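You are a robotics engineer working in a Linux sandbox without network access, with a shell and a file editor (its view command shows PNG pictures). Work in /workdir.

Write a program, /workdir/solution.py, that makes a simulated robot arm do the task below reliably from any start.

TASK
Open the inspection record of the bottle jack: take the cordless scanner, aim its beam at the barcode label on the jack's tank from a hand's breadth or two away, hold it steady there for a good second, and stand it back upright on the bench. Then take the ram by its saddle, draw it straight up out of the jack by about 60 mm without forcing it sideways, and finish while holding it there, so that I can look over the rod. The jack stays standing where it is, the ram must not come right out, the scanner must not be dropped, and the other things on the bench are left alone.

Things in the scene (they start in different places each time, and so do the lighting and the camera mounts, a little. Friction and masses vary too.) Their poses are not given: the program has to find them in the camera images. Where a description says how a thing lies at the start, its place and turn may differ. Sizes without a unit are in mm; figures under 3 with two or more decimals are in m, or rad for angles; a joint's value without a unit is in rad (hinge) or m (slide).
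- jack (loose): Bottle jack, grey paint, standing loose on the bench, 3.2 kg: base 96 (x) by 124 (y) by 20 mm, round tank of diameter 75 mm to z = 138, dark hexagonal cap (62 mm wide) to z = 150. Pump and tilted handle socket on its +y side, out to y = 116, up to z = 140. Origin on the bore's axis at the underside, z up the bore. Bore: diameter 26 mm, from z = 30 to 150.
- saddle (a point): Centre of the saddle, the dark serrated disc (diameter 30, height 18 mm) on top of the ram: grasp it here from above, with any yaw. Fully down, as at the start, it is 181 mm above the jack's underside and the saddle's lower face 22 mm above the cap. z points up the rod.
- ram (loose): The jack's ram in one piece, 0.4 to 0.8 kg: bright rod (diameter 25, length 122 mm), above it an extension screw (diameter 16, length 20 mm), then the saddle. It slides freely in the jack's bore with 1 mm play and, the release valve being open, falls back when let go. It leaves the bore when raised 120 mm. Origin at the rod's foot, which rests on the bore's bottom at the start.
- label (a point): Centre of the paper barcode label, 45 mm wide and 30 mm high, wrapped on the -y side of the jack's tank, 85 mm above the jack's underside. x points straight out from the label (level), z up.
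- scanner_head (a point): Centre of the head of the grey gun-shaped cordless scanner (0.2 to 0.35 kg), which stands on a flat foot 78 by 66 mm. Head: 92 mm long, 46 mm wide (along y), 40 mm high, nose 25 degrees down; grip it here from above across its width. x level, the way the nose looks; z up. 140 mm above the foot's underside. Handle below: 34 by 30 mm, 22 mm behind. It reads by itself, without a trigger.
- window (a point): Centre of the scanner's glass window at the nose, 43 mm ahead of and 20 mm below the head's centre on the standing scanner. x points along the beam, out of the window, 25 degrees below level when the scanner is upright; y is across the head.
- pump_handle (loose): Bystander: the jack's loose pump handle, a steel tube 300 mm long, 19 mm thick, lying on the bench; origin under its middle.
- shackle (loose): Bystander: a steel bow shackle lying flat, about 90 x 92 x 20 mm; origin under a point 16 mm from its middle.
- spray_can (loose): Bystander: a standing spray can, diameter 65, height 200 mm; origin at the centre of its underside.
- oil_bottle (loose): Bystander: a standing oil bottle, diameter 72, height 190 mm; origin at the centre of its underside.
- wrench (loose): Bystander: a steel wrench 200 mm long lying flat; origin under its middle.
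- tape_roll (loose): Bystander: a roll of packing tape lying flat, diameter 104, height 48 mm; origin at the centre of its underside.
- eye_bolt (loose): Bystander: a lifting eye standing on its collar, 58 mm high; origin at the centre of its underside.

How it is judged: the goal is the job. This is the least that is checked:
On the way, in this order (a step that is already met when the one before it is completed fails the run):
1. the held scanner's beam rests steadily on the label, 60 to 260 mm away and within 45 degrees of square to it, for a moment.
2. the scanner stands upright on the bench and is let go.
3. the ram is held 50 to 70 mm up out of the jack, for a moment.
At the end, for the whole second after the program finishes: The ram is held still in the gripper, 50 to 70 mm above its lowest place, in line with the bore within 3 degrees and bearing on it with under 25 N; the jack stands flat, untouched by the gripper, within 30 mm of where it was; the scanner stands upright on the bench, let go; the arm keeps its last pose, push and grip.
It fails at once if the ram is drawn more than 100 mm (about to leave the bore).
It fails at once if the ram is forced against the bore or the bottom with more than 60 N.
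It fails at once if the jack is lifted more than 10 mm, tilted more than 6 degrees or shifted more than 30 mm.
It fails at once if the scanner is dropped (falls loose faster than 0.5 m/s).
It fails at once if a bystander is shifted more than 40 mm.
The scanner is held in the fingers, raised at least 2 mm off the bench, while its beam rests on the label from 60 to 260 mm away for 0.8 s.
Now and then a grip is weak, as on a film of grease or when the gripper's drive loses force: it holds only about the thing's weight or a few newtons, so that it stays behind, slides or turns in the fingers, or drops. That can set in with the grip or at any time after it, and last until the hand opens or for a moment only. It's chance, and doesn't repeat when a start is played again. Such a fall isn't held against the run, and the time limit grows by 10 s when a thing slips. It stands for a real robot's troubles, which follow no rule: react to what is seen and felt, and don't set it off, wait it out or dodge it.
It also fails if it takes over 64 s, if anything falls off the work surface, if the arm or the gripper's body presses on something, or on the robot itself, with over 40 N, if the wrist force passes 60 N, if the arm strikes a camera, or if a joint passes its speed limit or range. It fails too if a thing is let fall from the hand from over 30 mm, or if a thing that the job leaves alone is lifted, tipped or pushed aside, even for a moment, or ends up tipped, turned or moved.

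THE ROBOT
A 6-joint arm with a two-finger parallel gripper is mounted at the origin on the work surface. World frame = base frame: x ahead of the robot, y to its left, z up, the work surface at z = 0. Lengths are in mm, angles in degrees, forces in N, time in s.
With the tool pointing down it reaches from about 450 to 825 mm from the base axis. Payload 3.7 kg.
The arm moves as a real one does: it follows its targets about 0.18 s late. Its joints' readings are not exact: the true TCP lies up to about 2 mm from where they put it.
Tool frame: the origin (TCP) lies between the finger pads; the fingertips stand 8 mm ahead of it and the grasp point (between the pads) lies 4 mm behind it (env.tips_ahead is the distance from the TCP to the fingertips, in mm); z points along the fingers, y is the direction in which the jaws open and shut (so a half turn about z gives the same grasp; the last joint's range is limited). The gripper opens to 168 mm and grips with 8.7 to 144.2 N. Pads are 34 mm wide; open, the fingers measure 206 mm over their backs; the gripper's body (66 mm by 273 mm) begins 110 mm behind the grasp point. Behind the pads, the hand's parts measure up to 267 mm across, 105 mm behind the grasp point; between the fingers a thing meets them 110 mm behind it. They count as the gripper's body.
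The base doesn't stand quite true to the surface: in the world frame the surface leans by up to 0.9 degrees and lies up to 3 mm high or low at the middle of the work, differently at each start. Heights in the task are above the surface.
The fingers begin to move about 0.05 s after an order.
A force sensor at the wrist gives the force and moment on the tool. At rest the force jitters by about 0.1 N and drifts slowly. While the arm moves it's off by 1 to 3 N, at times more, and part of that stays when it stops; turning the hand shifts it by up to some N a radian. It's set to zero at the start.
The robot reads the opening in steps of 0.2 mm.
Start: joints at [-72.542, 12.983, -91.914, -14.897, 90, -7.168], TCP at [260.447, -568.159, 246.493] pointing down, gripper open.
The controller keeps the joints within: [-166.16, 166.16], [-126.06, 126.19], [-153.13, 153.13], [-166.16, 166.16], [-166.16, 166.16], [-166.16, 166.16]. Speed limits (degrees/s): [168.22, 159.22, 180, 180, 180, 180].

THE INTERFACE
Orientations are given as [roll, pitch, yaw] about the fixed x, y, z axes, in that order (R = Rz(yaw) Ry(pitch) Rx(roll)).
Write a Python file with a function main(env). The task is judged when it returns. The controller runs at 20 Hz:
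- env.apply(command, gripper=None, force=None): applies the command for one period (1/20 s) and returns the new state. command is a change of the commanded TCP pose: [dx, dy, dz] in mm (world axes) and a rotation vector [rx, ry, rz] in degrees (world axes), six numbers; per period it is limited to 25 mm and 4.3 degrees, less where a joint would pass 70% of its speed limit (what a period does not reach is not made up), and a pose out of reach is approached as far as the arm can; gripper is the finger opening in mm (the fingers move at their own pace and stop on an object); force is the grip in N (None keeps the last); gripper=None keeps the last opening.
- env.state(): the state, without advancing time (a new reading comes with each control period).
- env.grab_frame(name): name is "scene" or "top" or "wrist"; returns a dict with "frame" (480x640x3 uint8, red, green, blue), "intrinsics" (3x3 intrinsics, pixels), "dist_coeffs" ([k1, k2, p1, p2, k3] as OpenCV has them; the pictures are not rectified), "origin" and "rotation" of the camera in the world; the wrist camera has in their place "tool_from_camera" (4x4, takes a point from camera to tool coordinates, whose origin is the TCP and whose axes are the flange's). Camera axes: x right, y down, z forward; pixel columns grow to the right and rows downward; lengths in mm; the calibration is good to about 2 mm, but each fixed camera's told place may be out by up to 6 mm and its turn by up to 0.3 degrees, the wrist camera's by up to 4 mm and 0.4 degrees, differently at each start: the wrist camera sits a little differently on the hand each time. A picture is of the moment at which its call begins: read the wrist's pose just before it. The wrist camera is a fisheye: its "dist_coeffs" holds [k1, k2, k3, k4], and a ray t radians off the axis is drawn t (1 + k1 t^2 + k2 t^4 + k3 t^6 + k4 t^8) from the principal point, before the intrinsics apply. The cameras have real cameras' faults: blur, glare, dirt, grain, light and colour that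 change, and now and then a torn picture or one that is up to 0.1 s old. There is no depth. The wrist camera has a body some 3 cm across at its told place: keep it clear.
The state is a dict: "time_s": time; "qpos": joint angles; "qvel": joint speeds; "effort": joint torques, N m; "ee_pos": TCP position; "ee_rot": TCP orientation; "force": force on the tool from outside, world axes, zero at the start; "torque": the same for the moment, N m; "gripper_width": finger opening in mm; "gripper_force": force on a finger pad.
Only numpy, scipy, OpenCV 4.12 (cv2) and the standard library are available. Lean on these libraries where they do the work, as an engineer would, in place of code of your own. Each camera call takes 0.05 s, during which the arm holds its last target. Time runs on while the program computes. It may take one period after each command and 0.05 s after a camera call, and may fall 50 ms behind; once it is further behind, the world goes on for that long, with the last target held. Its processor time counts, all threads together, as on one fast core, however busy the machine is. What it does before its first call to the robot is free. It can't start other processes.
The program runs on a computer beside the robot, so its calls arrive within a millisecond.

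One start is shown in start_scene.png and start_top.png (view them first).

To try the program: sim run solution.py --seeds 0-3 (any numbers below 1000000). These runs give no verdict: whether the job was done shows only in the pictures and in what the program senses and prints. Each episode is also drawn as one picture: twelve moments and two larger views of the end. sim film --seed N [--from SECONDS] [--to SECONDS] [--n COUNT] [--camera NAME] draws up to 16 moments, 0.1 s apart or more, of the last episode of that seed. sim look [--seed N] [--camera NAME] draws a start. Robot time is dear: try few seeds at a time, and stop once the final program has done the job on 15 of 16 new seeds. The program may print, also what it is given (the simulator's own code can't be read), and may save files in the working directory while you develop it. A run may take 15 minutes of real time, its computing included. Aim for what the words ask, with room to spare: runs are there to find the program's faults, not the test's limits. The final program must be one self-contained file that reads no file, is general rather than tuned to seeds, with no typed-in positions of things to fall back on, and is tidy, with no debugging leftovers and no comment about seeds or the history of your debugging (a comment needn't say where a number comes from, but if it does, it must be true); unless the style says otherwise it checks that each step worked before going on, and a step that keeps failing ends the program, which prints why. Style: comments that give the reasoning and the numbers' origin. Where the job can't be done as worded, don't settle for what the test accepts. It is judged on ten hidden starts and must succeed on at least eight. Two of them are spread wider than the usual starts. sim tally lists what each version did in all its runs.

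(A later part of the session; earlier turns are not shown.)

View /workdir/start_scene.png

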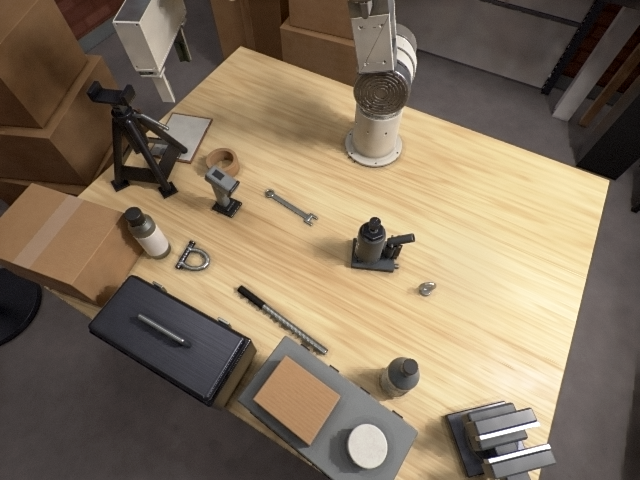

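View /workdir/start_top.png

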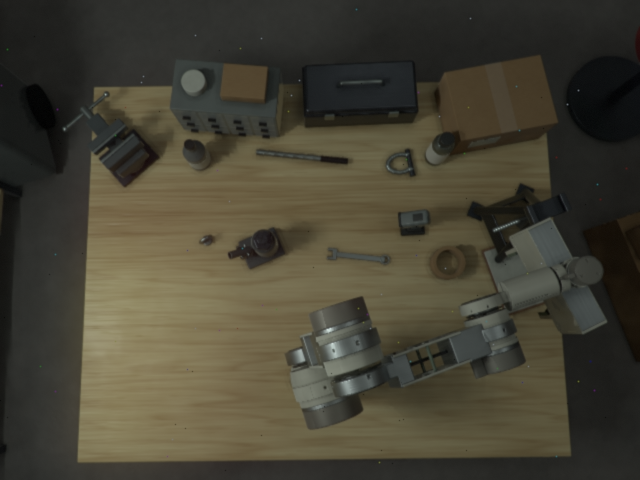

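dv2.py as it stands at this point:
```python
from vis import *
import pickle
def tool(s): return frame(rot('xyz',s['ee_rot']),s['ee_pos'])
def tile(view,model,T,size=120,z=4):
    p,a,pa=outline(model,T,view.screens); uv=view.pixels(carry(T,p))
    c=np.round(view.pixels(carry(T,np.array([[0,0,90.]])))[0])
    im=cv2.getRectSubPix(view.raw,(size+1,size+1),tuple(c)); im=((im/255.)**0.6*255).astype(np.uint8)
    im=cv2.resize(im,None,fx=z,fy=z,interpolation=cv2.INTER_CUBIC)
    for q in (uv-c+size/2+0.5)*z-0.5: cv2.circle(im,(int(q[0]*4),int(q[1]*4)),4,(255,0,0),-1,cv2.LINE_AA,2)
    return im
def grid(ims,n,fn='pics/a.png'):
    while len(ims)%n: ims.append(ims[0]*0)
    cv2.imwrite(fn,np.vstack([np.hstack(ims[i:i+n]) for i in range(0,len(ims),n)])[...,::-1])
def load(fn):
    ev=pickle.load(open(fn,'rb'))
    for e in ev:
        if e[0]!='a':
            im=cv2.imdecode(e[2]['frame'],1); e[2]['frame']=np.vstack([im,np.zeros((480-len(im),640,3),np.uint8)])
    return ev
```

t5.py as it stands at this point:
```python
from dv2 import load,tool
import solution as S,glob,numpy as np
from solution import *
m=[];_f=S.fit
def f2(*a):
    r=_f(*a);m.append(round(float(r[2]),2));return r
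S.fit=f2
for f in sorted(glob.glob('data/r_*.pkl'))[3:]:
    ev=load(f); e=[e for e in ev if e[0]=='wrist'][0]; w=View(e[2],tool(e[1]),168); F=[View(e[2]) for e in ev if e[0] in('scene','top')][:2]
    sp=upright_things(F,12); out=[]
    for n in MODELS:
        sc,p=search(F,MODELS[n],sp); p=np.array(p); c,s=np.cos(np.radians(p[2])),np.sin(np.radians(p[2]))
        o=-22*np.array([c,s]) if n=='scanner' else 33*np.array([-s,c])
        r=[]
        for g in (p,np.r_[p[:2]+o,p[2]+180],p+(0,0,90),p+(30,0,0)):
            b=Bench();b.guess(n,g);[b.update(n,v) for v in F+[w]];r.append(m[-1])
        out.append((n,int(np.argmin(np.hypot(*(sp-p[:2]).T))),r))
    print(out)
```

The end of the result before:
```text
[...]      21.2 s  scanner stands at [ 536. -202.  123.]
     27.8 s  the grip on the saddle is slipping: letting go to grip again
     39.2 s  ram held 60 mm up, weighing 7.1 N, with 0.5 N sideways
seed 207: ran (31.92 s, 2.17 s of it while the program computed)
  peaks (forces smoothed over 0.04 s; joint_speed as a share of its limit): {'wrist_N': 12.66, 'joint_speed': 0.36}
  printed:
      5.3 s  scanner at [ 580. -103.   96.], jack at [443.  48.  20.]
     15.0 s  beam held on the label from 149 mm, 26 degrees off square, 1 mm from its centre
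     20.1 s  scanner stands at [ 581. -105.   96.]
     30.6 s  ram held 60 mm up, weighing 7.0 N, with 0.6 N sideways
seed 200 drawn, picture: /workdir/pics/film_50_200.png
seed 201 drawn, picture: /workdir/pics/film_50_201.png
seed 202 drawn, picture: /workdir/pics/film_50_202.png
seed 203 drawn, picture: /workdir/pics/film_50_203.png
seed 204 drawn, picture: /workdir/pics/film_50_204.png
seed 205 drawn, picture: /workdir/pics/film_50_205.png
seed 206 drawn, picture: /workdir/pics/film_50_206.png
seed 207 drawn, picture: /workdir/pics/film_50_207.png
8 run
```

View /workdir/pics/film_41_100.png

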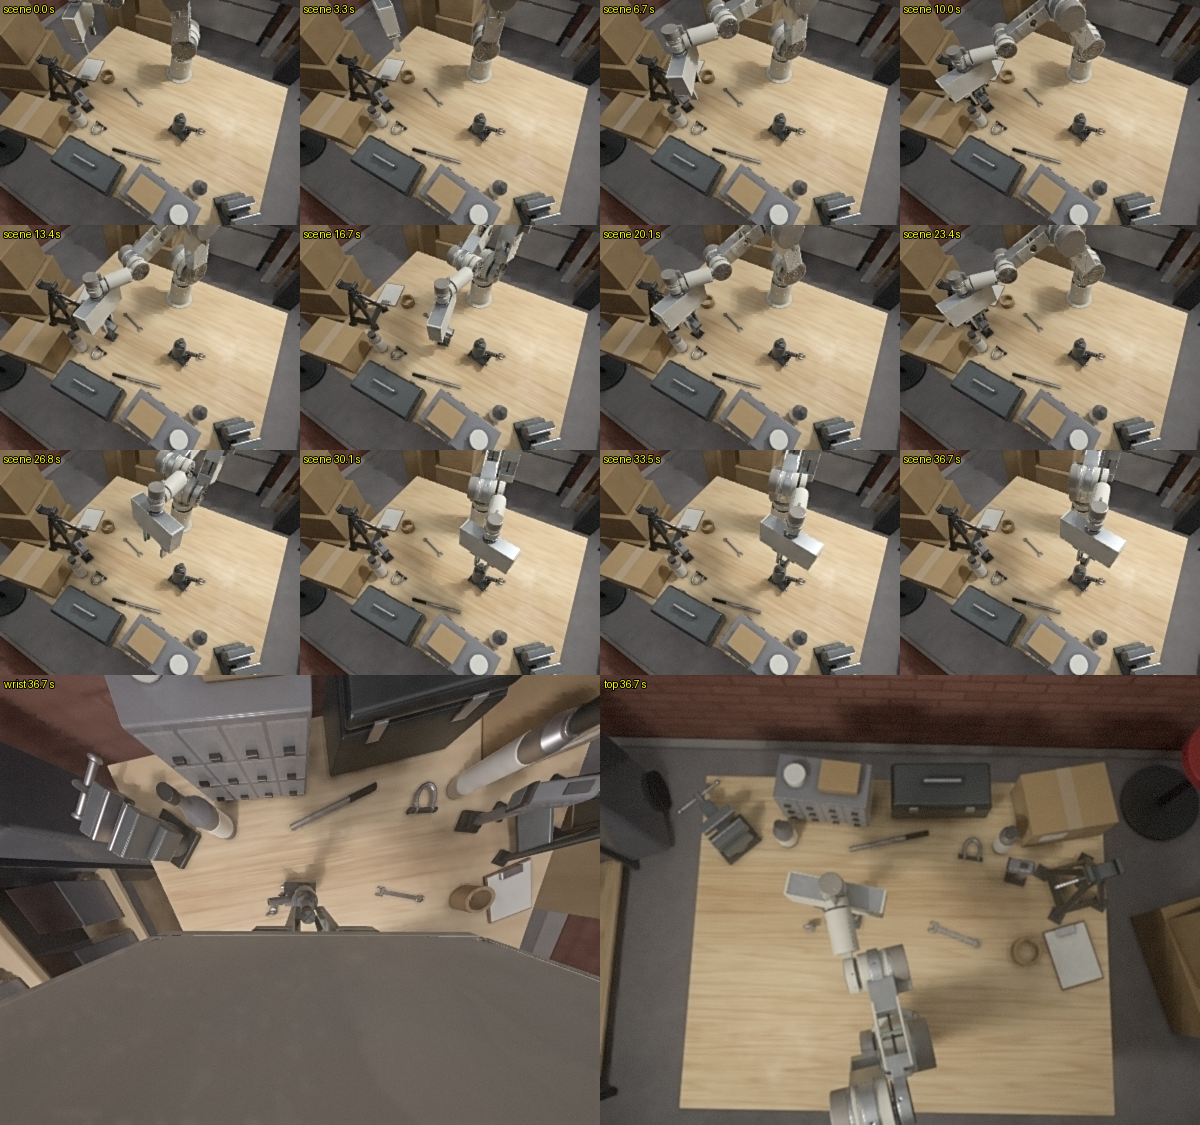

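```bash
cd /workdir; sim run solution.py --seeds 208-215
```

View /workdir/pics/part_3_103.png

```text
seed 208: ran (31.95 s, 2.35 s of it while the program computed)
  peaks (forces smoothed over 0.04 s; joint_speed as a share of its limit): {'wrist_N': 10.15, 'joint_speed': 0.28}
  printed:
      4.8 s  scanner at [ 484. -375.  120.], jack at [481.  25.  18.]
     14.4 s  beam held on the label from 151 mm, 25 degrees off square, 2 mm from its centre
     20.6 s  scanner stands at [ 485. -372.  120.]
     30.6 s  ram held 59 mm up, weighing 6.3 N, with 0.5 N sideways
seed 209: ran (31.77 s, 2.17 s of it while the program computed)
  peaks (forces smoothed over 0.04 s; joint_speed as a share of its limit): {'wrist_N': 8.25, 'joint_speed': 0.31}
  printed:
      4.8 s  scanner at [ 545. -287.  122.], jack at [439.  94. 349.]
     14.6 s  beam held on the label from 152 mm, 29 degrees off square, 1 mm from its centre
     20.6 s  scanner stands at [ 545. -284.  123.]
     30.4 s  ram held 60 mm up, weighing 5.0 N, with 0.2 N sideways
seed 210: ran (33.05 s, 1.7 s of it while the program computed)
  peaks (forces smoothed over 0.04 s; joint_speed as a share of its limit): {'wrist_N': 11.76, 'joint_speed': 0.3}
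  printed:
      4.4 s  scanner at [ 549. -317.  107.], jack at [456. 150.  15.]
     14.9 s  beam held on the label from 153 mm, 25 degrees off square, 3 mm from its centre
     21.5 s  scanner stands at [ 550. -311.  107.]
     31.7 s  ram held 60 mm up, weighing 6.9 N, with 0.2 N sideways
seed 211: ran (38.68 s, 2.12 s of it while the program computed)
  peaks (forces smoothed over 0.04 s; joint_speed as a share of its limit): {'wrist_N': 16.58, 'joint_speed': 0.32}
  printed:
      4.6 s  scanner at [ 455. -201.   65.], jack at [543.   6.  23.]
     10.2 s  the grip on the scanner is slipping: setting it down
     21.0 s  beam held on the label from 149 mm, 29 degrees off square, 0 mm from its centre
     26.4 s  scanner stands at [ 457. -199.   65.]
     37.3 s  ram held 60 mm up, weighing 4.1 N, with 0.1 N sideways
seed 212: ran (37.27 s, 2.52 s of it while the program computed)
  peaks (forces smoothed over 0.04 s; joint_speed as a share of its limit): {'wrist_N': 17.12, 'joint_speed': 0.33}
  printed:
      5.1 s  scanner at [ 492. -217.  126.], jack at [455. -20.  32.]
     10.2 s  the grip on the scanner is slipping: setting it down
     20.5 s  beam held on the label from 150 mm, 25 degrees off square, 1 mm from its centre
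     25.6 s  scanner stands at [ 495. -214.  126.]
     35.9 s  ram held 60 mm up, weighing 6.1 N, with 1.2 N sideways
seed 213: ran (34.69 s, 2.19 s of it while the program computed)
  peaks (forces smoothed over 0.04 s; joint_speed as a share of its limit): {'wrist_N': 11.33, 'joint_speed': 0.24}
  printed:
      5.2 s  scanner at [ 507. -280.  112.], jack at [538. 260.  10.]
     16.0 s  beam held on the label from 151 mm, 25 degrees off square, 3 mm from its centre
     23.1 s  scanner stands at [ 510. -277.  112.]
     33.3 s  ram held 60 mm up, weighing 6.7 N, with 0.3 N sideways
seed 214: ran (33.56 s, 1.16 s of it while the program computed)
  peaks (forces smoothed over 0.04 s; joint_speed as a share of its limit): {'wrist_N': 15.37, 'joint_speed': 0.31}
  printed:
      3.8 s  scanner at [ 387. -318.   70.], jack at [420.  71.  38.]
     14.4 s  beam held on the label from 152 mm, 27 degrees off square, 3 mm from its centre
     21.1 s  scanner stands at [ 387. -313.   69.]
     32.2 s  ram held 60 mm up, weighing 8.1 N, with 1.4 N sideways
seed 215: ran (37.01 s, 2.21 s of it while the program computed)
  peaks (forces smoothed over 0.04 s; joint_speed as a share of its limit): {'wrist_N': 6.58, 'joint_speed': 0.32}
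  printed:
      5.1 s  scanner at [ 621. -313.   71.], jack at [579. 151.  35.]
     16.8 s  beam held on the label from 150 mm, 34 degrees off square, 2 mm from its centre
     24.1 s  scanner stands at [ 621. -314.   71.]
     35.7 s  ram held 60 mm up, weighing 4.6 N, with 1.4 N sideways
seed 208 drawn, picture: /workdir/pics/film_58_208.png
seed 209 drawn, picture: /workdir/pics/film_58_209.png
seed 210 drawn, picture: /workdir/pics/film_58_210.png
seed 211 drawn, picture: /workdir/pics/film_58_211.png
seed 212 drawn, picture: /workdir/pics/film_58_212.png
seed 213 drawn, picture: /workdir/pics/film_58_213.png
seed 214 drawn, picture: /workdir/pics/film_58_214.png
seed 215 drawn, picture: /workdir/pics/film_58_215.png
8 run
```

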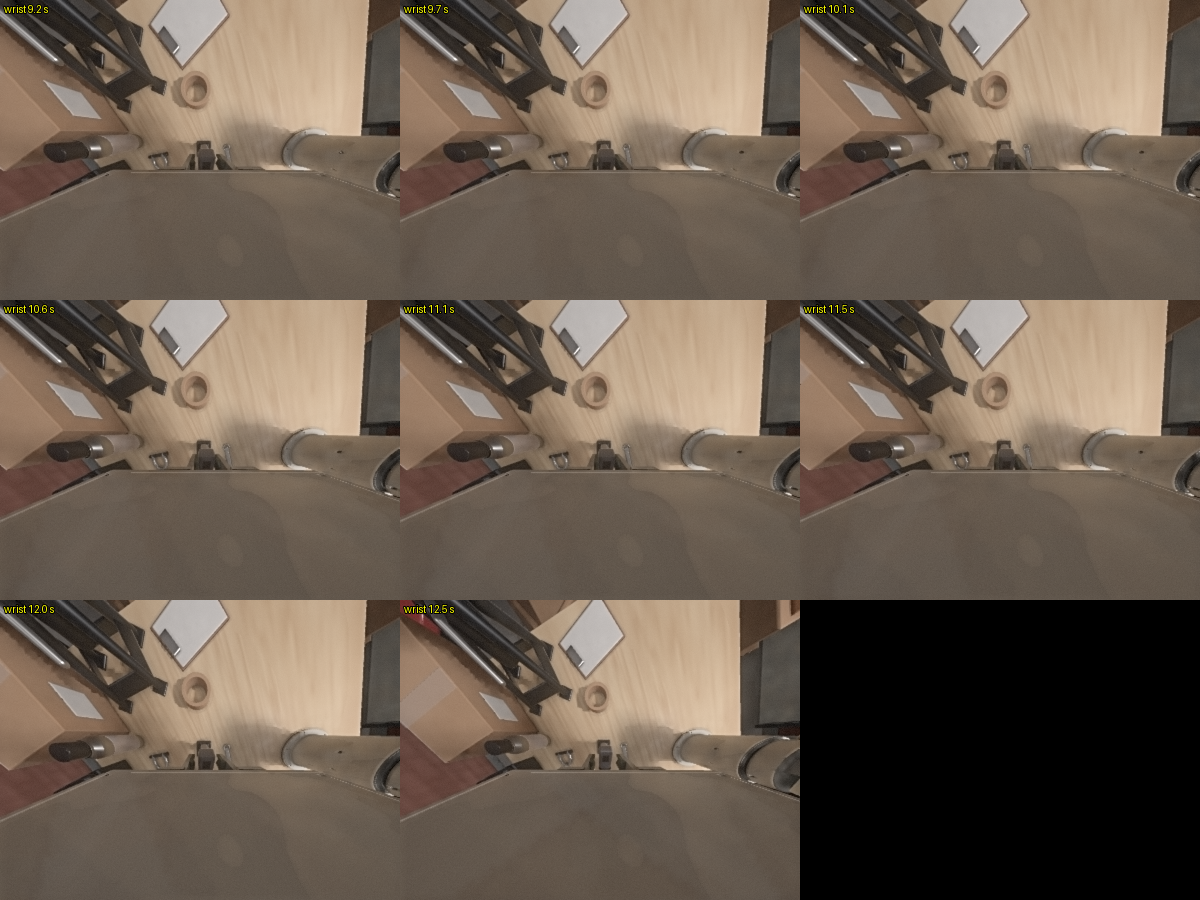

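```bash
cd /workdir; python3 - <<'E'
import cv2,glob,numpy as np,pickle
T=[]
for s in range(200,216):
    im=cv2.imread(glob.glob(f'pics/film_*_{s}.png')[0]); a=im[0:225,0:300]; b=im[450:675,900:1200]
    d=np.clip(cv2.absdiff(a,b).astype(int)*3,0,255).astype(np.uint8)
    t=np.hstack([cv2.resize(x[30:210,20:260],None,fx=1.35,fy=1.35,interpolation=2) for x in (b,d)]); cv2.putText(t,str(s),(4,16),0,.55,(0,255,255),2); T.append(t)
T+= [T[0]*0]*2
cv2.imwrite('pics/a.png',np.vstack([np.hstack(T[i:i+3]) for i in range(0,18,3)]))
for f in sorted(glob.glob('data/r_*.pkl')):
    ev=pickle.load(open(f,'rb')); F=0;out=[];prev=0
    for e in ev:
        if e[0]=='a' and e[4]: F=e[4]
        if e[0]=='wrist':
            on=F>=30 and e[1]['gripper_width']<48
            if on and not prev: out.append(round(e[1]['gripper_force']/F,2))
            prev=on
    print(out,end=' ')
E
echo; sim tally; python3 -m pyflakes solution.py 2>/dev/null; awk 'length>120' solution.py | wc -l; wc -l solution.py
```

View /workdir/pics/a.png

```bash
cd /workdir; sed -n '/^class HeldScanner/,$p' solution.py
```

```text
[1.0, 1.0] [1.0, 1.0] [1.0, 1.0] [1.0, np.float64(1.0)] [1.0, np.float64(1.0)] [1.0, np.float64(1.0)] [1.0, np.float64(1.0)] [1.0, np.float64(1.0)] [1.0, np.float64(0.87)] [1.0, np.float64(1.0)] [1.0, np.float64(1.0)] [1.0, np.float64(1.0)] [1.0, np.float64(1.0)] [1.0, np.float64(1.0)] [1.0, np.float64(1.0)] [1.0, np.float64(1.0), np.float64(1.0)] [1.0, 1.0, np.float64(1.0), np.float64(0.33), np.float64(1.0)] [1.0, 0.0, 1.0, np.float64(1.0)] [1.0, 1.0, 1.0, np.float64(1.0)] 
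version 1, cap0.py: 13 runs, on seeds 0-11,105; peak wrist force 0 N, highest fall 0 mm, largest shift of a thing to be left alone 0 mm
version 2, cap1.py: 1 runs, on seeds 10; peak wrist force 6 N, highest fall 0 mm, largest shift of a thing to be left alone 0 mm
version 3, dev.py: 1 runs, on seeds 1; peak wrist force 8 N, highest fall 0 mm, largest shift of a thing to be left alone 0 mm
version 4, dev.py: 3 runs, on seeds 7-9; peak wrist force 11 N, highest fall 0 mm, largest shift of a thing to be left alone 0 mm
version 5, dev.py: 4 runs, on seeds 2-5; peak wrist force 14 N, highest fall 0 mm, largest shift of a thing to be left alone 0 mm
version 6, dev.py: 8 runs, on seeds 12-19; peak wrist force 15 N, highest fall 0 mm, largest shift of a thing to be left alone 0 mm
version 7, devB.py: 1 runs, on seeds 16; peak wrist force 11 N, highest fall 41 mm, largest shift of a thing to be left alone 0 mm
version 8, devA.py: 1 runs, on seeds 13; peak wrist force 11 N, highest fall 12 mm, largest shift of a thing to be left alone 0 mm
version 9, devB.py: 1 runs, on seeds 7; peak wrist force 8 N, highest fall 0 mm, largest shift of a thing to be left alone 0 mm
version 10, devA.py: 1 runs, on seeds 9; peak wrist force 23 N, highest fall 10 mm, largest shift of a thing to be left alone 0 mm
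version 11, solution.py: 8 runs, on seeds 100-107; peak wrist force 18 N, highest fall 0 mm, largest shift of a thing to be left alone 0 mm
version 12, solution.py as it stands: 16 runs, on seeds 200-215; peak wrist force 17 N, highest fall 1 mm, largest shift of a thing to be left alone 0 mm
0
1006 solution.py
```

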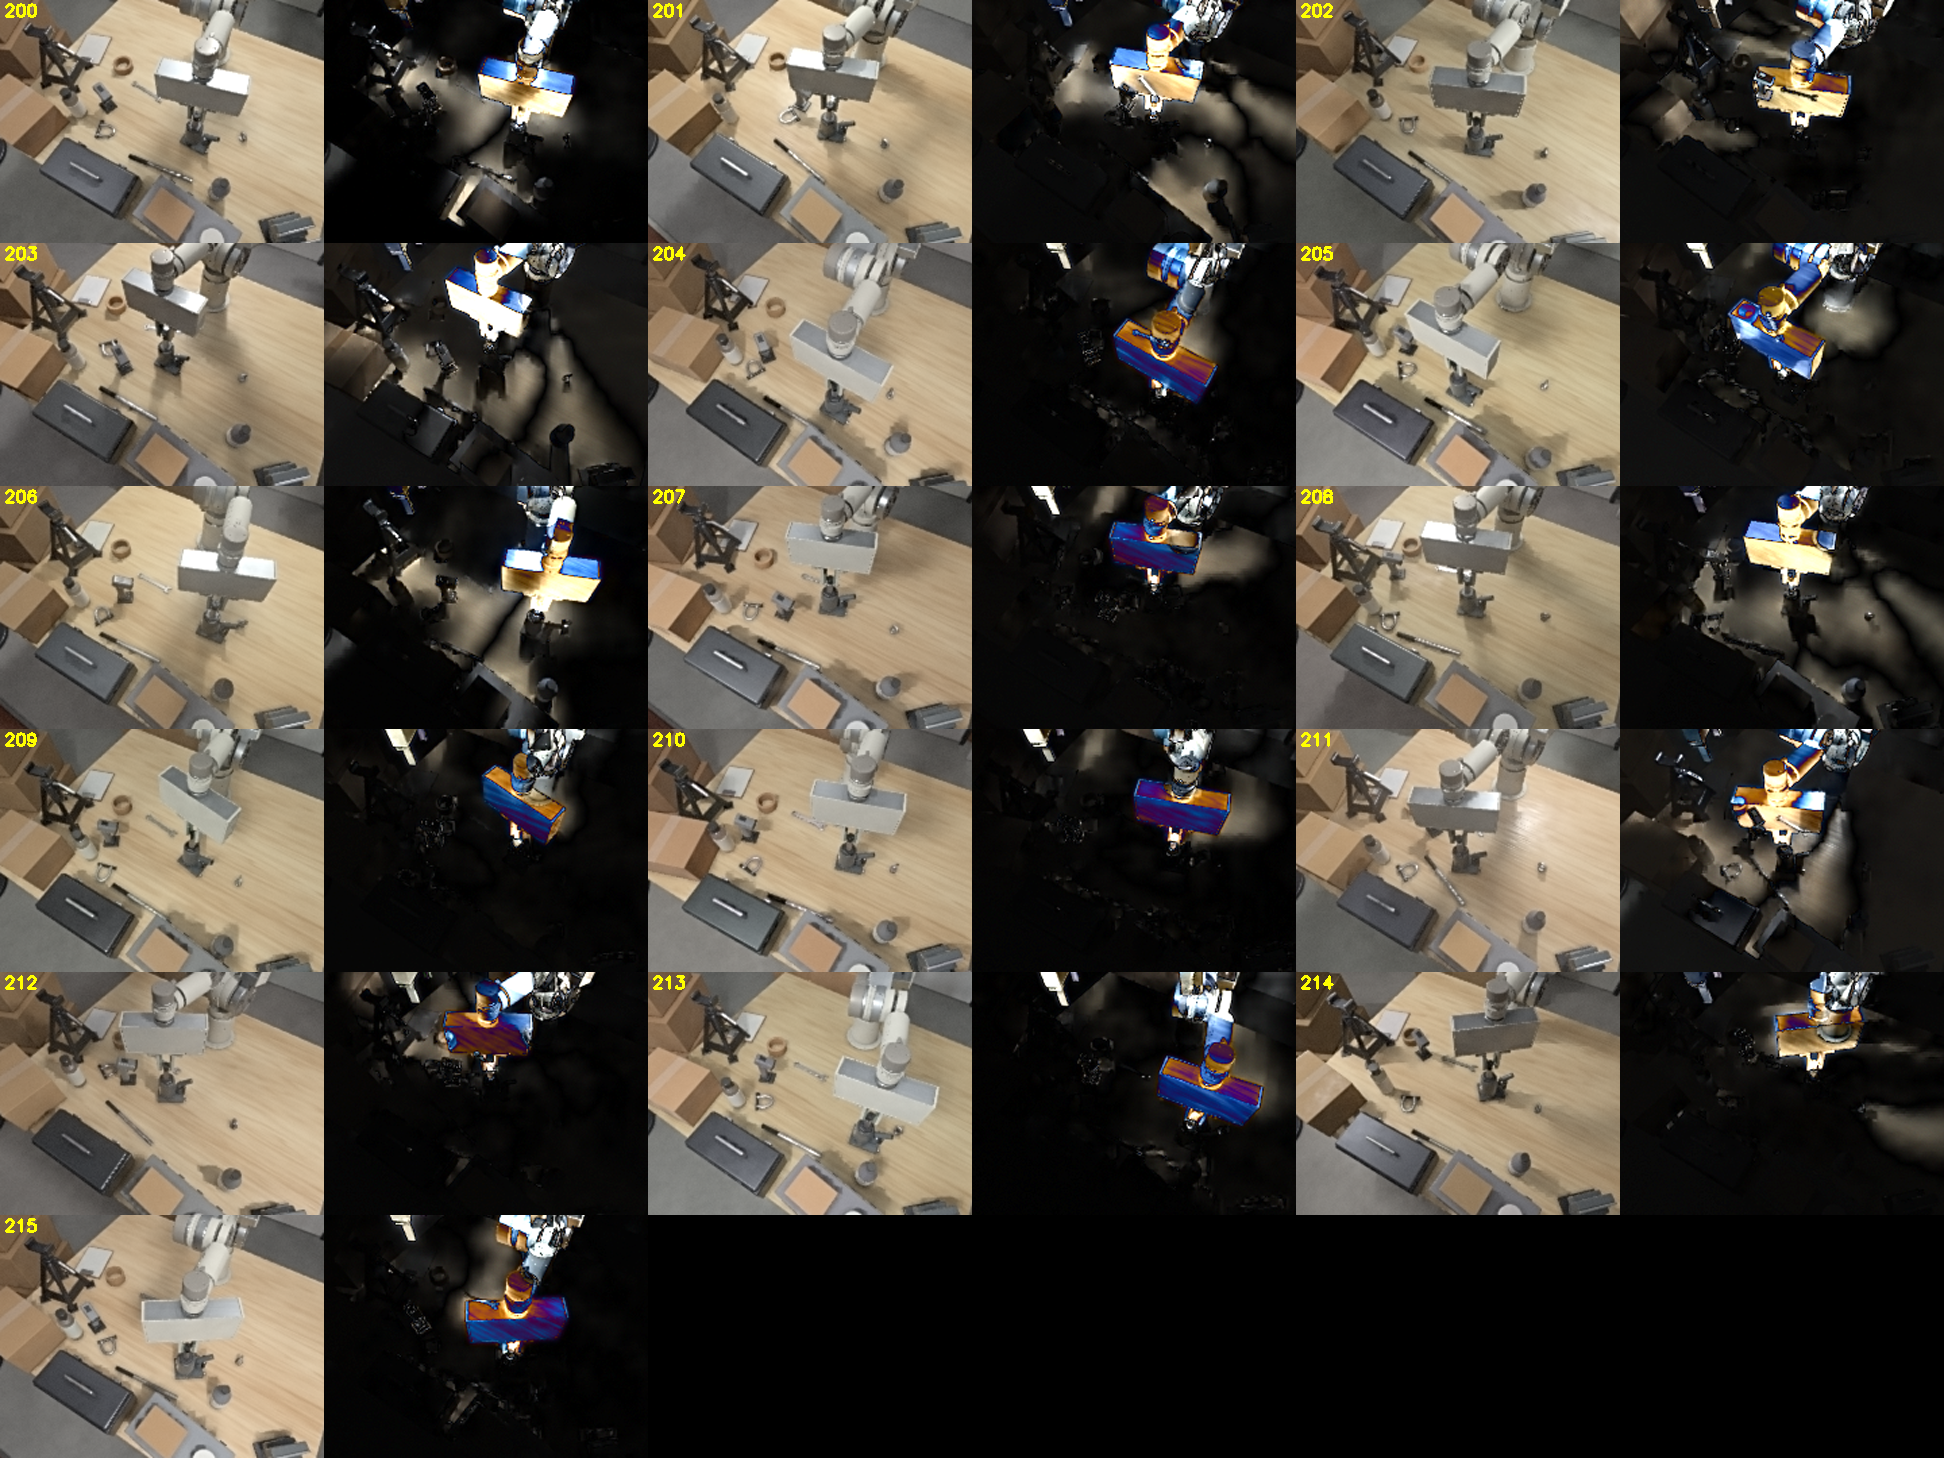

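```text
class HeldScanner:
    """Follows the scanner's pose in the tool frame (`pose`) in the wrist camera."""

    def __init__(self, arm, bench):
        self.arm, self.bench = arm, bench
        self.gripped = np.linalg.inv(arm.pose()) @ bench.pose("scanner")
        self.gripped[1, 3] = 0  # closing has centred it between the pads
        self.fitted, self.bias, self.doubts = self.gripped, 0.0, 0
        # One camera judges distance poorly (measured: up to 5 mm out), but changes of it well.
        # The scanner still stands on the bench, so what the fit makes of z now is its bias.
        self.look()
        self.look()
        self.bias = np.clip(self.fitted[2, 3] - self.gripped[2, 3], -5, 2)

    @property
    def pose(self):
        return frame(p=(0, 0, -self.bias)) @ self.fitted

    def lost(self):
        return abs(self.arm.width() - HEAD_WIDTH) > 4

    def look(self, more_starts=()):
        """Fit from several starting poses and keep the best. Returns whether the scanner was seen.

        The pose at the grip is tried besides the last one, so that a wrong fit does not persist.
        """
        view = self.arm.look()
        to_camera = np.linalg.inv(view.mount @ nudge(self.bench.x))
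        cov = np.diag(np.array([4, 1, 6, 0.5, 4, 0.5]) ** 2)  # flat pads allow x, z and pitch
        starts = [(frame(p=(0, 0, self.bias)) @ self.gripped, (2, 2))]
        starts += [(start, (5, 3, 2)) for start in (self.fitted, *more_starts)]
        fits = []
        for start, reaches in starts:
            x, _, match = fit(view, SCANNER, lambda x: to_camera @ nudge(x) @ start, np.zeros(6), cov, reaches)
            fits.append((match, nudge(x) @ start))
        match, fitted = max(fits, key=lambda result: result[0])
        if match > GOOD_MATCH:
            self.fitted = fitted
        return match > GOOD_MATCH

    def recover(self):
        """Find it again after a slip, when it may have slid or turned far between two pictures."""
        self.look([nudge([0, 0, dz, 0, pitch, 0]) @ self.gripped
                   for dz in (0, 12, 24) for pitch in (0, -8, 8, -16, 16, -24, 24)])

    def watch(self):
        """Raise Slipped if it has moved in the fingers or the grip fails."""
        seen = self.look()
        # The foot's shift shows both sliding (z) and turning (x). In a firm grip it was measured
        # to wander by about 3 mm; small excesses must repeat before they count.
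        dx, _, dz = np.abs(self.pose[:3, 3] - self.gripped[:3, 3])
        excess = max(dx / 8, dz / 7)
        self.doubts = self.doubts + 1 if excess > 1 or not seen or self.arm.grip_fails() else 0
        if self.lost() or excess > 2 or self.doubts >= 2:
            raise Slipped("the grip on the scanner is slipping")

    def on_bench(self, tool):
        """Its place, the height of its foot and its tilt, with the tool at the given pose."""
        T = np.linalg.inv(self.bench.surface()) @ tool @ self.pose
        return np.r_[T[:2, 3], wrap(bearing(T[:3, 1]) - 90)], T[2, 3], np.degrees(np.arccos(min(1, T[2, 2])))

    def tool_for(self, place, height):
        """The tool pose that has it upright over a place."""
        return self.bench.surface() @ raised(standing(*place), height) @ np.linalg.inv(self.pose)

    def beam(self):
        """Where the beam meets the label's plane (across, up), its length and its angle off square."""
        T = np.linalg.inv(self.bench.pose("jack") @ LABEL) @ self.arm.pose() @ self.pose @ WINDOW
        length = -T[0, 3] / T[0, 0]
        return (*(T[1:3, 3] + length * T[1:3, 0]), length, np.degrees(np.arccos(-T[0, 0])))


class HeldRam:
    """Follows how far the saddle has slid down the pads (`slide`) in the wrist camera.

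    The rim of its top face, on the side away from the camera, shows dark against the bench
    and moves by about half a pixel per mm.
    """

    def __init__(self, arm, bench):
        self.arm, self.bench = arm, bench
        self.gripped_width = arm.width()
        self.depth = GRIP_ON_SADDLE[2] - 190.0  # the top face's z in the tool frame
        self.look(6)
        self.look(3)
        self.gripped_depth = self.depth
        self.doubts = 0

    @property
    def slide(self):
        return self.depth - self.gripped_depth

    def lost(self):
        return self.arm.width() < SADDLE_WIDTH - 3

    def look(self, reach):
        view = self.arm.look()
        to_camera = np.linalg.inv(view.mount @ nudge(self.bench.x))
        angle = np.radians(np.linspace(150, 210, 13))
        rim = np.stack([15 * np.cos(angle), 15 * np.sin(angle), np.full(13, self.depth)], 1)
        uv, normal = view.normals(to_camera, rim, transform(standing(0, 0, 2), rim))
        per_mm = ((view.pixels(transform(to_camera, rim + (0, 0, 1))) - uv) * normal).sum(1)
        for reach in (reach, 12):  # look further only if the rim has gone from where it was
            offset, strength = view.edges(uv, normal, np.full(13, True), reach)
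            clear = strength > 0.5
            if clear.sum() >= 6:
                self.depth += np.median((offset / per_mm)[clear])
                return

    def watch(self):
        """Raise Slipped if it has slid by half the 10 mm that the height may be out, or the grip fails."""
        self.look(3)
        # The soft pads also sink further as less of the saddle is left between them.
        moved = self.slide > 5 or self.arm.width() < self.gripped_width - 0.6
        self.doubts = self.doubts + 1 if moved or self.arm.grip_fails() else 0
        if self.lost() or self.doubts >= 2:
            raise Slipped("the grip on the saddle is slipping")


# ------------------------------------------------------------------ the job

class Job:
    def __init__(self, env):
        self.env, self.arm, self.bench = env, Arm(env), Bench()
        self.clutter = None

    def say(self, text):
        print(f"{self.arm.state['time_s']:5.1f} s  {text}")

    def measure(self, *names):
        """Refine the things' places with the wrist camera. Returns the view, or None if one is not seen."""
        self.arm.settle()
        for _ in range(3):  # a picture may be torn or stale
            view = self.arm.look()
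            names = [name for name in names if not self.bench.update(name, view)]
            if not names:
                return view
        return None

    def survey(self):
        """Find scanner and jack in the fixed cameras, confirm them from above, and map the clutter."""
        arm, bench = self.arm, self.bench
        arm.step(opening=168)
        for attempt, spots_tried in enumerate((12, 24, 24)):
            high = raised(arm.goal, HIGH - arm.goal[2, 3])
            if attempt:  # the arm may be in the fixed cameras' way: swing it to the side
                high, rising = pointing_down((0, -450, HIGH), -90), high
                arm.travel(rising, pointing_down((350, -350, HIGH), -50), high)
                arm.settle()
            views = [View(self.env.grab_frame(name)) for name in ("scene", "top")]
            spots = upright_things(views, spots_tried)
            found = {name: search(views, model, spots) for name, model in MODELS.items()}
            # True places were measured to score 0.6 to 0.75, false ones up to about 0.5.
            if min(score for score, _ in found.values()) < (0.55, 0.5, 0.45)[attempt]:
                continue
            for name, (_, place) in found.items():
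                bench.guess(name, place)
                for view in views:
                    bench.update(name, view)
            # From midway, facing outwards, the fisheye has one thing on either side.
            scanner, jack = bench.place("scanner")[:2], bench.place("jack")[:2]
            middle, yaw = (scanner + jack) / 2, bearing(jack - scanner) - 90
            yaw += 180 * (abs(wrap(yaw - bearing(middle))) > 90)
            post = pointing_down((*middle, 270), yaw) @ frame(p=(-30, 0, 0))
            nearly = pointing_down((*(0.7 * post[:2, 3] + 0.3 * high[:2, 3]), HIGH), yaw)
            arm.travel(high, nearly, post)
            view = self.measure("scanner", "jack")
            if view:
                self.clutter = Clutter(views + [view], bench.pose("scanner"))
                self.say(f"scanner at {bench.place('scanner').round()}, jack at {bench.place('jack').round()}")
                return
        raise Failed("the scanner and the jack were not both found standing on the bench")

    # ---- the scanner

    def route_to_label(self):
        """A route to a place from which the upright scanner's beam meets the label's centre."""
        label = (standing(*self.bench.place("jack")) @ LABEL)[:3]
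        distance = 43 + (120 + CARRY_HEIGHT - 85) / np.tan(np.radians(25))
        # 24 degrees aside and the beam's own 25 down make 34 off square, of the 45 allowed.
        asides = np.arange(-24, 25, 4)
        ends = [(*(label[:, 3] + distance * rot("z", aside) @ label[:, 0])[:2], bearing(label[:, 0]) + 180 + aside)
                for aside in asides]
        return self.clutter.route(self.bench.place("scanner"), ends, 0.25 * asides ** 2)

    def grip_scanner(self, route):
        """Grip the head so that the last joint can follow the route."""
        arm, bench = self.arm, self.bench
        # Behind the scanner the camera sees its foot, which shows a slip best.
        wrist = np.unwrap([wrap(place[2] + 180 - shoulder_angle(place)) for place in route], period=360)
        grip = pointing_down(GRIP_ON_HEAD, 180 if np.abs(wrist).max() < 150 else 0)
        arm.step(opening=100)
        arm.travel(raised(bench.pose("scanner") @ grip, 100) @ frame(p=(-15, 0, 0)))
        if not self.measure("scanner"):
            raise Failed("the scanner is not seen standing where it should be")
        arm.step(opening=HEAD_WIDTH + 18)
        arm.approach(bench.pose("scanner") @ grip, 60)
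        arm.fingers(HEAD_WIDTH + 4, 10)  # the last few mm gently: it is easily knocked over
        arm.fingers(HEAD_WIDTH - 10)
        arm.step(force=30)
        arm.wait(3)
        return HeldScanner(arm, bench)

    def carry(self, held, route):
        self.arm.move(*[held.tool_for(place, CARRY_HEIGHT) for place in route], speed=120, spin=35, watch=held.watch)

    def read_label(self, held):
        """Hold still for 1.5 s after the arm has settled, and check where the beam lay."""
        beams = []
        for _ in range(19):
            self.arm.step()
            held.watch()
            beams.append(held.beam())
        across, up, length, angle = np.median(beams[4:], 0)
        if abs(across) > 14 or abs(up) > 9:  # the label is 45 by 30
            raise Slipped("the beam was too near the label's edge")
        self.say(f"beam held on the label from {length:.0f} mm, {angle:.0f} degrees off square, "
                 f"{np.hypot(across, up):.0f} mm from its centre")

    def after_slip(self, held, route):
        """Stop, and get a scanner that is still in the fingers upright and over bare wood."""
        arm = self.arm
        arm.halt()
        for _ in range(2):
            arm.wait(4)
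            if held.lost():
                return
            held.recover()
            place, height, tilt = held.on_bench(arm.pose())
            if height > 15 and self.clutter.room("any", place) < 3:
                bare = route[self.clutter.room("any", route) > 8]
                if len(bare):
                    place = bare[np.argmin(np.linalg.norm(bare[:, :2] - place[:2], axis=1))]
                    height = CARRY_HEIGHT
                    arm.move(held.tool_for(held.on_bench(arm.pose())[0], height), speed=80)
            elif tilt < 3:
                return
            arm.move(held.tool_for(place, max(height, 2)), speed=80, spin=30)

    def stand_scanner(self, held):
        """Lower the scanner on to the bench, let go, and check from above that it stands."""
        arm, bench = self.arm, self.bench

        def gap():
            held.look()
            return None if held.lost() else held.on_bench(arm.goal)[1]

        arm.lower(gap)
        bench.guess("scanner", held.on_bench(arm.pose())[0])
        arm.fingers(HEAD_WIDTH + 20)
        above = pointing_down((*arm.goal[:2, 3], 240), bearing(arm.goal[:3, 1]) + 90)
        arm.move(raised(arm.goal, 50), above, speed=200)
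        arm.step(opening=100)
        if not self.measure("scanner"):
            self.say("the scanner is not where it was let go: looking for it")
            self.survey()

    def scan_label(self):
        """Pick the scanner up, read the label, and stand the scanner back where it was."""
        home, read = None, False
        for _ in range(ATTEMPTS):
            start = self.bench.place("scanner")
            route = self.clutter.route(start, [home], [0]) if read else self.route_to_label()
            try:
                held = self.grip_scanner(route)
            except Slipped as trouble:
                self.say(trouble)
                continue
            route += np.linspace(1, 0, len(route))[:, None] * (self.bench.place("scanner") - start)
            home = route[0] if home is None else home
            try:
                self.arm.move(held.tool_for(route[0], CARRY_HEIGHT), speed=60, watch=held.watch)
                self.carry(held, route)
                if not read:
                    self.read_label(held)
                    read = True
                    route = self.clutter.route(route[-1], [home], [0])
                    self.carry(held, route)
                self.arm.wait(3)
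                completed = True
            except Slipped as trouble:
                self.say(f"{trouble}: setting it down")
                self.after_slip(held, route)
                completed = False
            self.stand_scanner(held)
            # After a slip it may stay where it was set down, unless that is on top of something.
            if read and (completed or self.clutter.room("any", self.bench.place("scanner")) > 0):
                self.say(f"scanner stands at {self.bench.place('scanner').round()}")
                return
        raise Failed(f"the scanner could not be held in {ATTEMPTS} grips")

    # ---- the ram

    def yielding(self, free, band):
        """A small sideways step that gives way to the force beyond `band`.

        Arm and jack were measured to yield about 1 mm per 3.5 N, so this gain takes out a
        quarter of the force per step, which is stable with the arm's lag.
        """
        push = (self.arm.state["force"] - free) * (1, 1, 0)
        size = np.linalg.norm(push)
        return push / (size + 1e-9) * np.clip(0.07 * (size - band), 0, 0.4)

    def grip_saddle(self, yaw):
        """Close on the saddle; returns the force read with nothing touched.

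        About 10 N sideways at the saddle would tip the jack (37 N x 48 mm / 181 mm), so the
        fingers close slowly and pause while the hand gives way to whichever touches first.
        """
        arm, bench = self.arm, self.bench
        arm.travel(pointing_down((*bench.place("jack")[:2], 230), yaw) @ frame(p=(-10, 0, 0)))
        if not self.measure("jack"):
            raise Failed("the jack is not seen standing where it should be")
        arm.step(opening=SADDLE_WIDTH + 16)
        grip = pointing_down(GRIP_ON_SADDLE, yaw - bench.place("jack")[2])
        free = arm.approach(bench.pose("jack") @ grip, 35)
        opening = SADDLE_WIDTH + 9
        for _ in range(90):
            give = self.yielding(free, 0.6)
            if np.linalg.norm(give) < 0.05:
                opening -= 0.5
            arm.step(frame(p=give) @ arm.goal, opening, 10)
            if opening < SADDLE_WIDTH - 2:
                break
        for force in np.linspace(15, 50, 8):  # 50 N holds the ram's 8 N several times over
            arm.step(frame(p=self.yielding(free, 1.0)) @ arm.goal, SADDLE_WIDTH - 10, force)
        arm.wait(2)
        return free

    def pull_ram(self, held, free, bottom):
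        """Draw the ram along the bore at 25 mm/s, then hold it for a second and check the hold."""
        arm = self.arm
        axis = self.bench.surface()[:3, 2]
        loads, slides = [], []
        for rise in np.diff(np.r_[0, 1, np.linspace(3, DRAW - 3, 23), DRAW - 1, [DRAW] * 11]):
            # The sensor is out by up to 2 N or so while moving: only more than that is yielded to.
            arm.step(frame(p=rise * axis + self.yielding(free, 2.0)) @ arm.goal)
            held.watch()
            loads.append(arm.state["force"] - free)
            slides.append(held.slide)
            if np.linalg.norm(loads[-1]) > 20:  # more than twice its weight
                raise Slipped("the ram binds in the bore")
        if np.median(slides[-3:]) - np.median(slides[-11:-8]) > 1:
            raise Slipped("the saddle is creeping down the pads")
        height = arm.state["ee_pos"][2] - bottom - held.slide
        load = np.mean(loads[-4:], 0)
        sideways, weight = np.hypot(*load[:2]), -load[2]
        if abs(height - DRAW) > 6 or weight < 1.5 or sideways > 6:
            raise Slipped("the ram does not hang freely at the right height")
        self.say(f"ram held {height:.0f} mm up, weighing {weight:.1f} N, with {sideways:.1f} N sideways")

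    def draw_ram(self):
        arm, bench = self.arm, self.bench
        jack = bench.place("jack")
        # With any of these yaws the pump is not behind the saddle as the wrist camera sees it.
        yaw = min(jack[2] + np.array([0, 90, 180]), key=lambda yaw: abs(wrap(yaw - shoulder_angle(jack))))
        # A view from the side, on the way there, shows the saddle's outline and the jack's lean.
        arm.step(opening=120)
        aside = pointing_down((*jack[:2], 250), yaw) @ frame(p=(0, 110, 0))
        arm.travel(aside)
        self.measure("jack")
        for attempt in range(ATTEMPTS):
            held = None
            try:
                # Each new grip takes another part of the saddle and has another background.
                free = self.grip_saddle(yaw + 15 * attempt)
                bottom = arm.state["ee_pos"][2]
                held = HeldRam(arm, bench)
                self.pull_ram(held, free, bottom)
                return
            except Slipped as trouble:
                self.say(f"{trouble}: letting go to grip again")
            if held:
                def gap():
                    held.look(3)
                    return None if held.lost() else arm.goal[2, 3] - bottom - held.slide

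                arm.halt()
                arm.lower(gap)
            arm.fingers(70)
            arm.move(raised(arm.goal, max(0, 230 - arm.goal[2, 3])))
            arm.step(opening=120)
        raise Failed(f"the ram could not be held up in {ATTEMPTS} grips")


def main(env):
    job = Job(env)
    try:
        job.survey()
        job.scan_label()
        job.draw_ram()
    except Failed as why:
        job.say(f"giving up: {why}")
```

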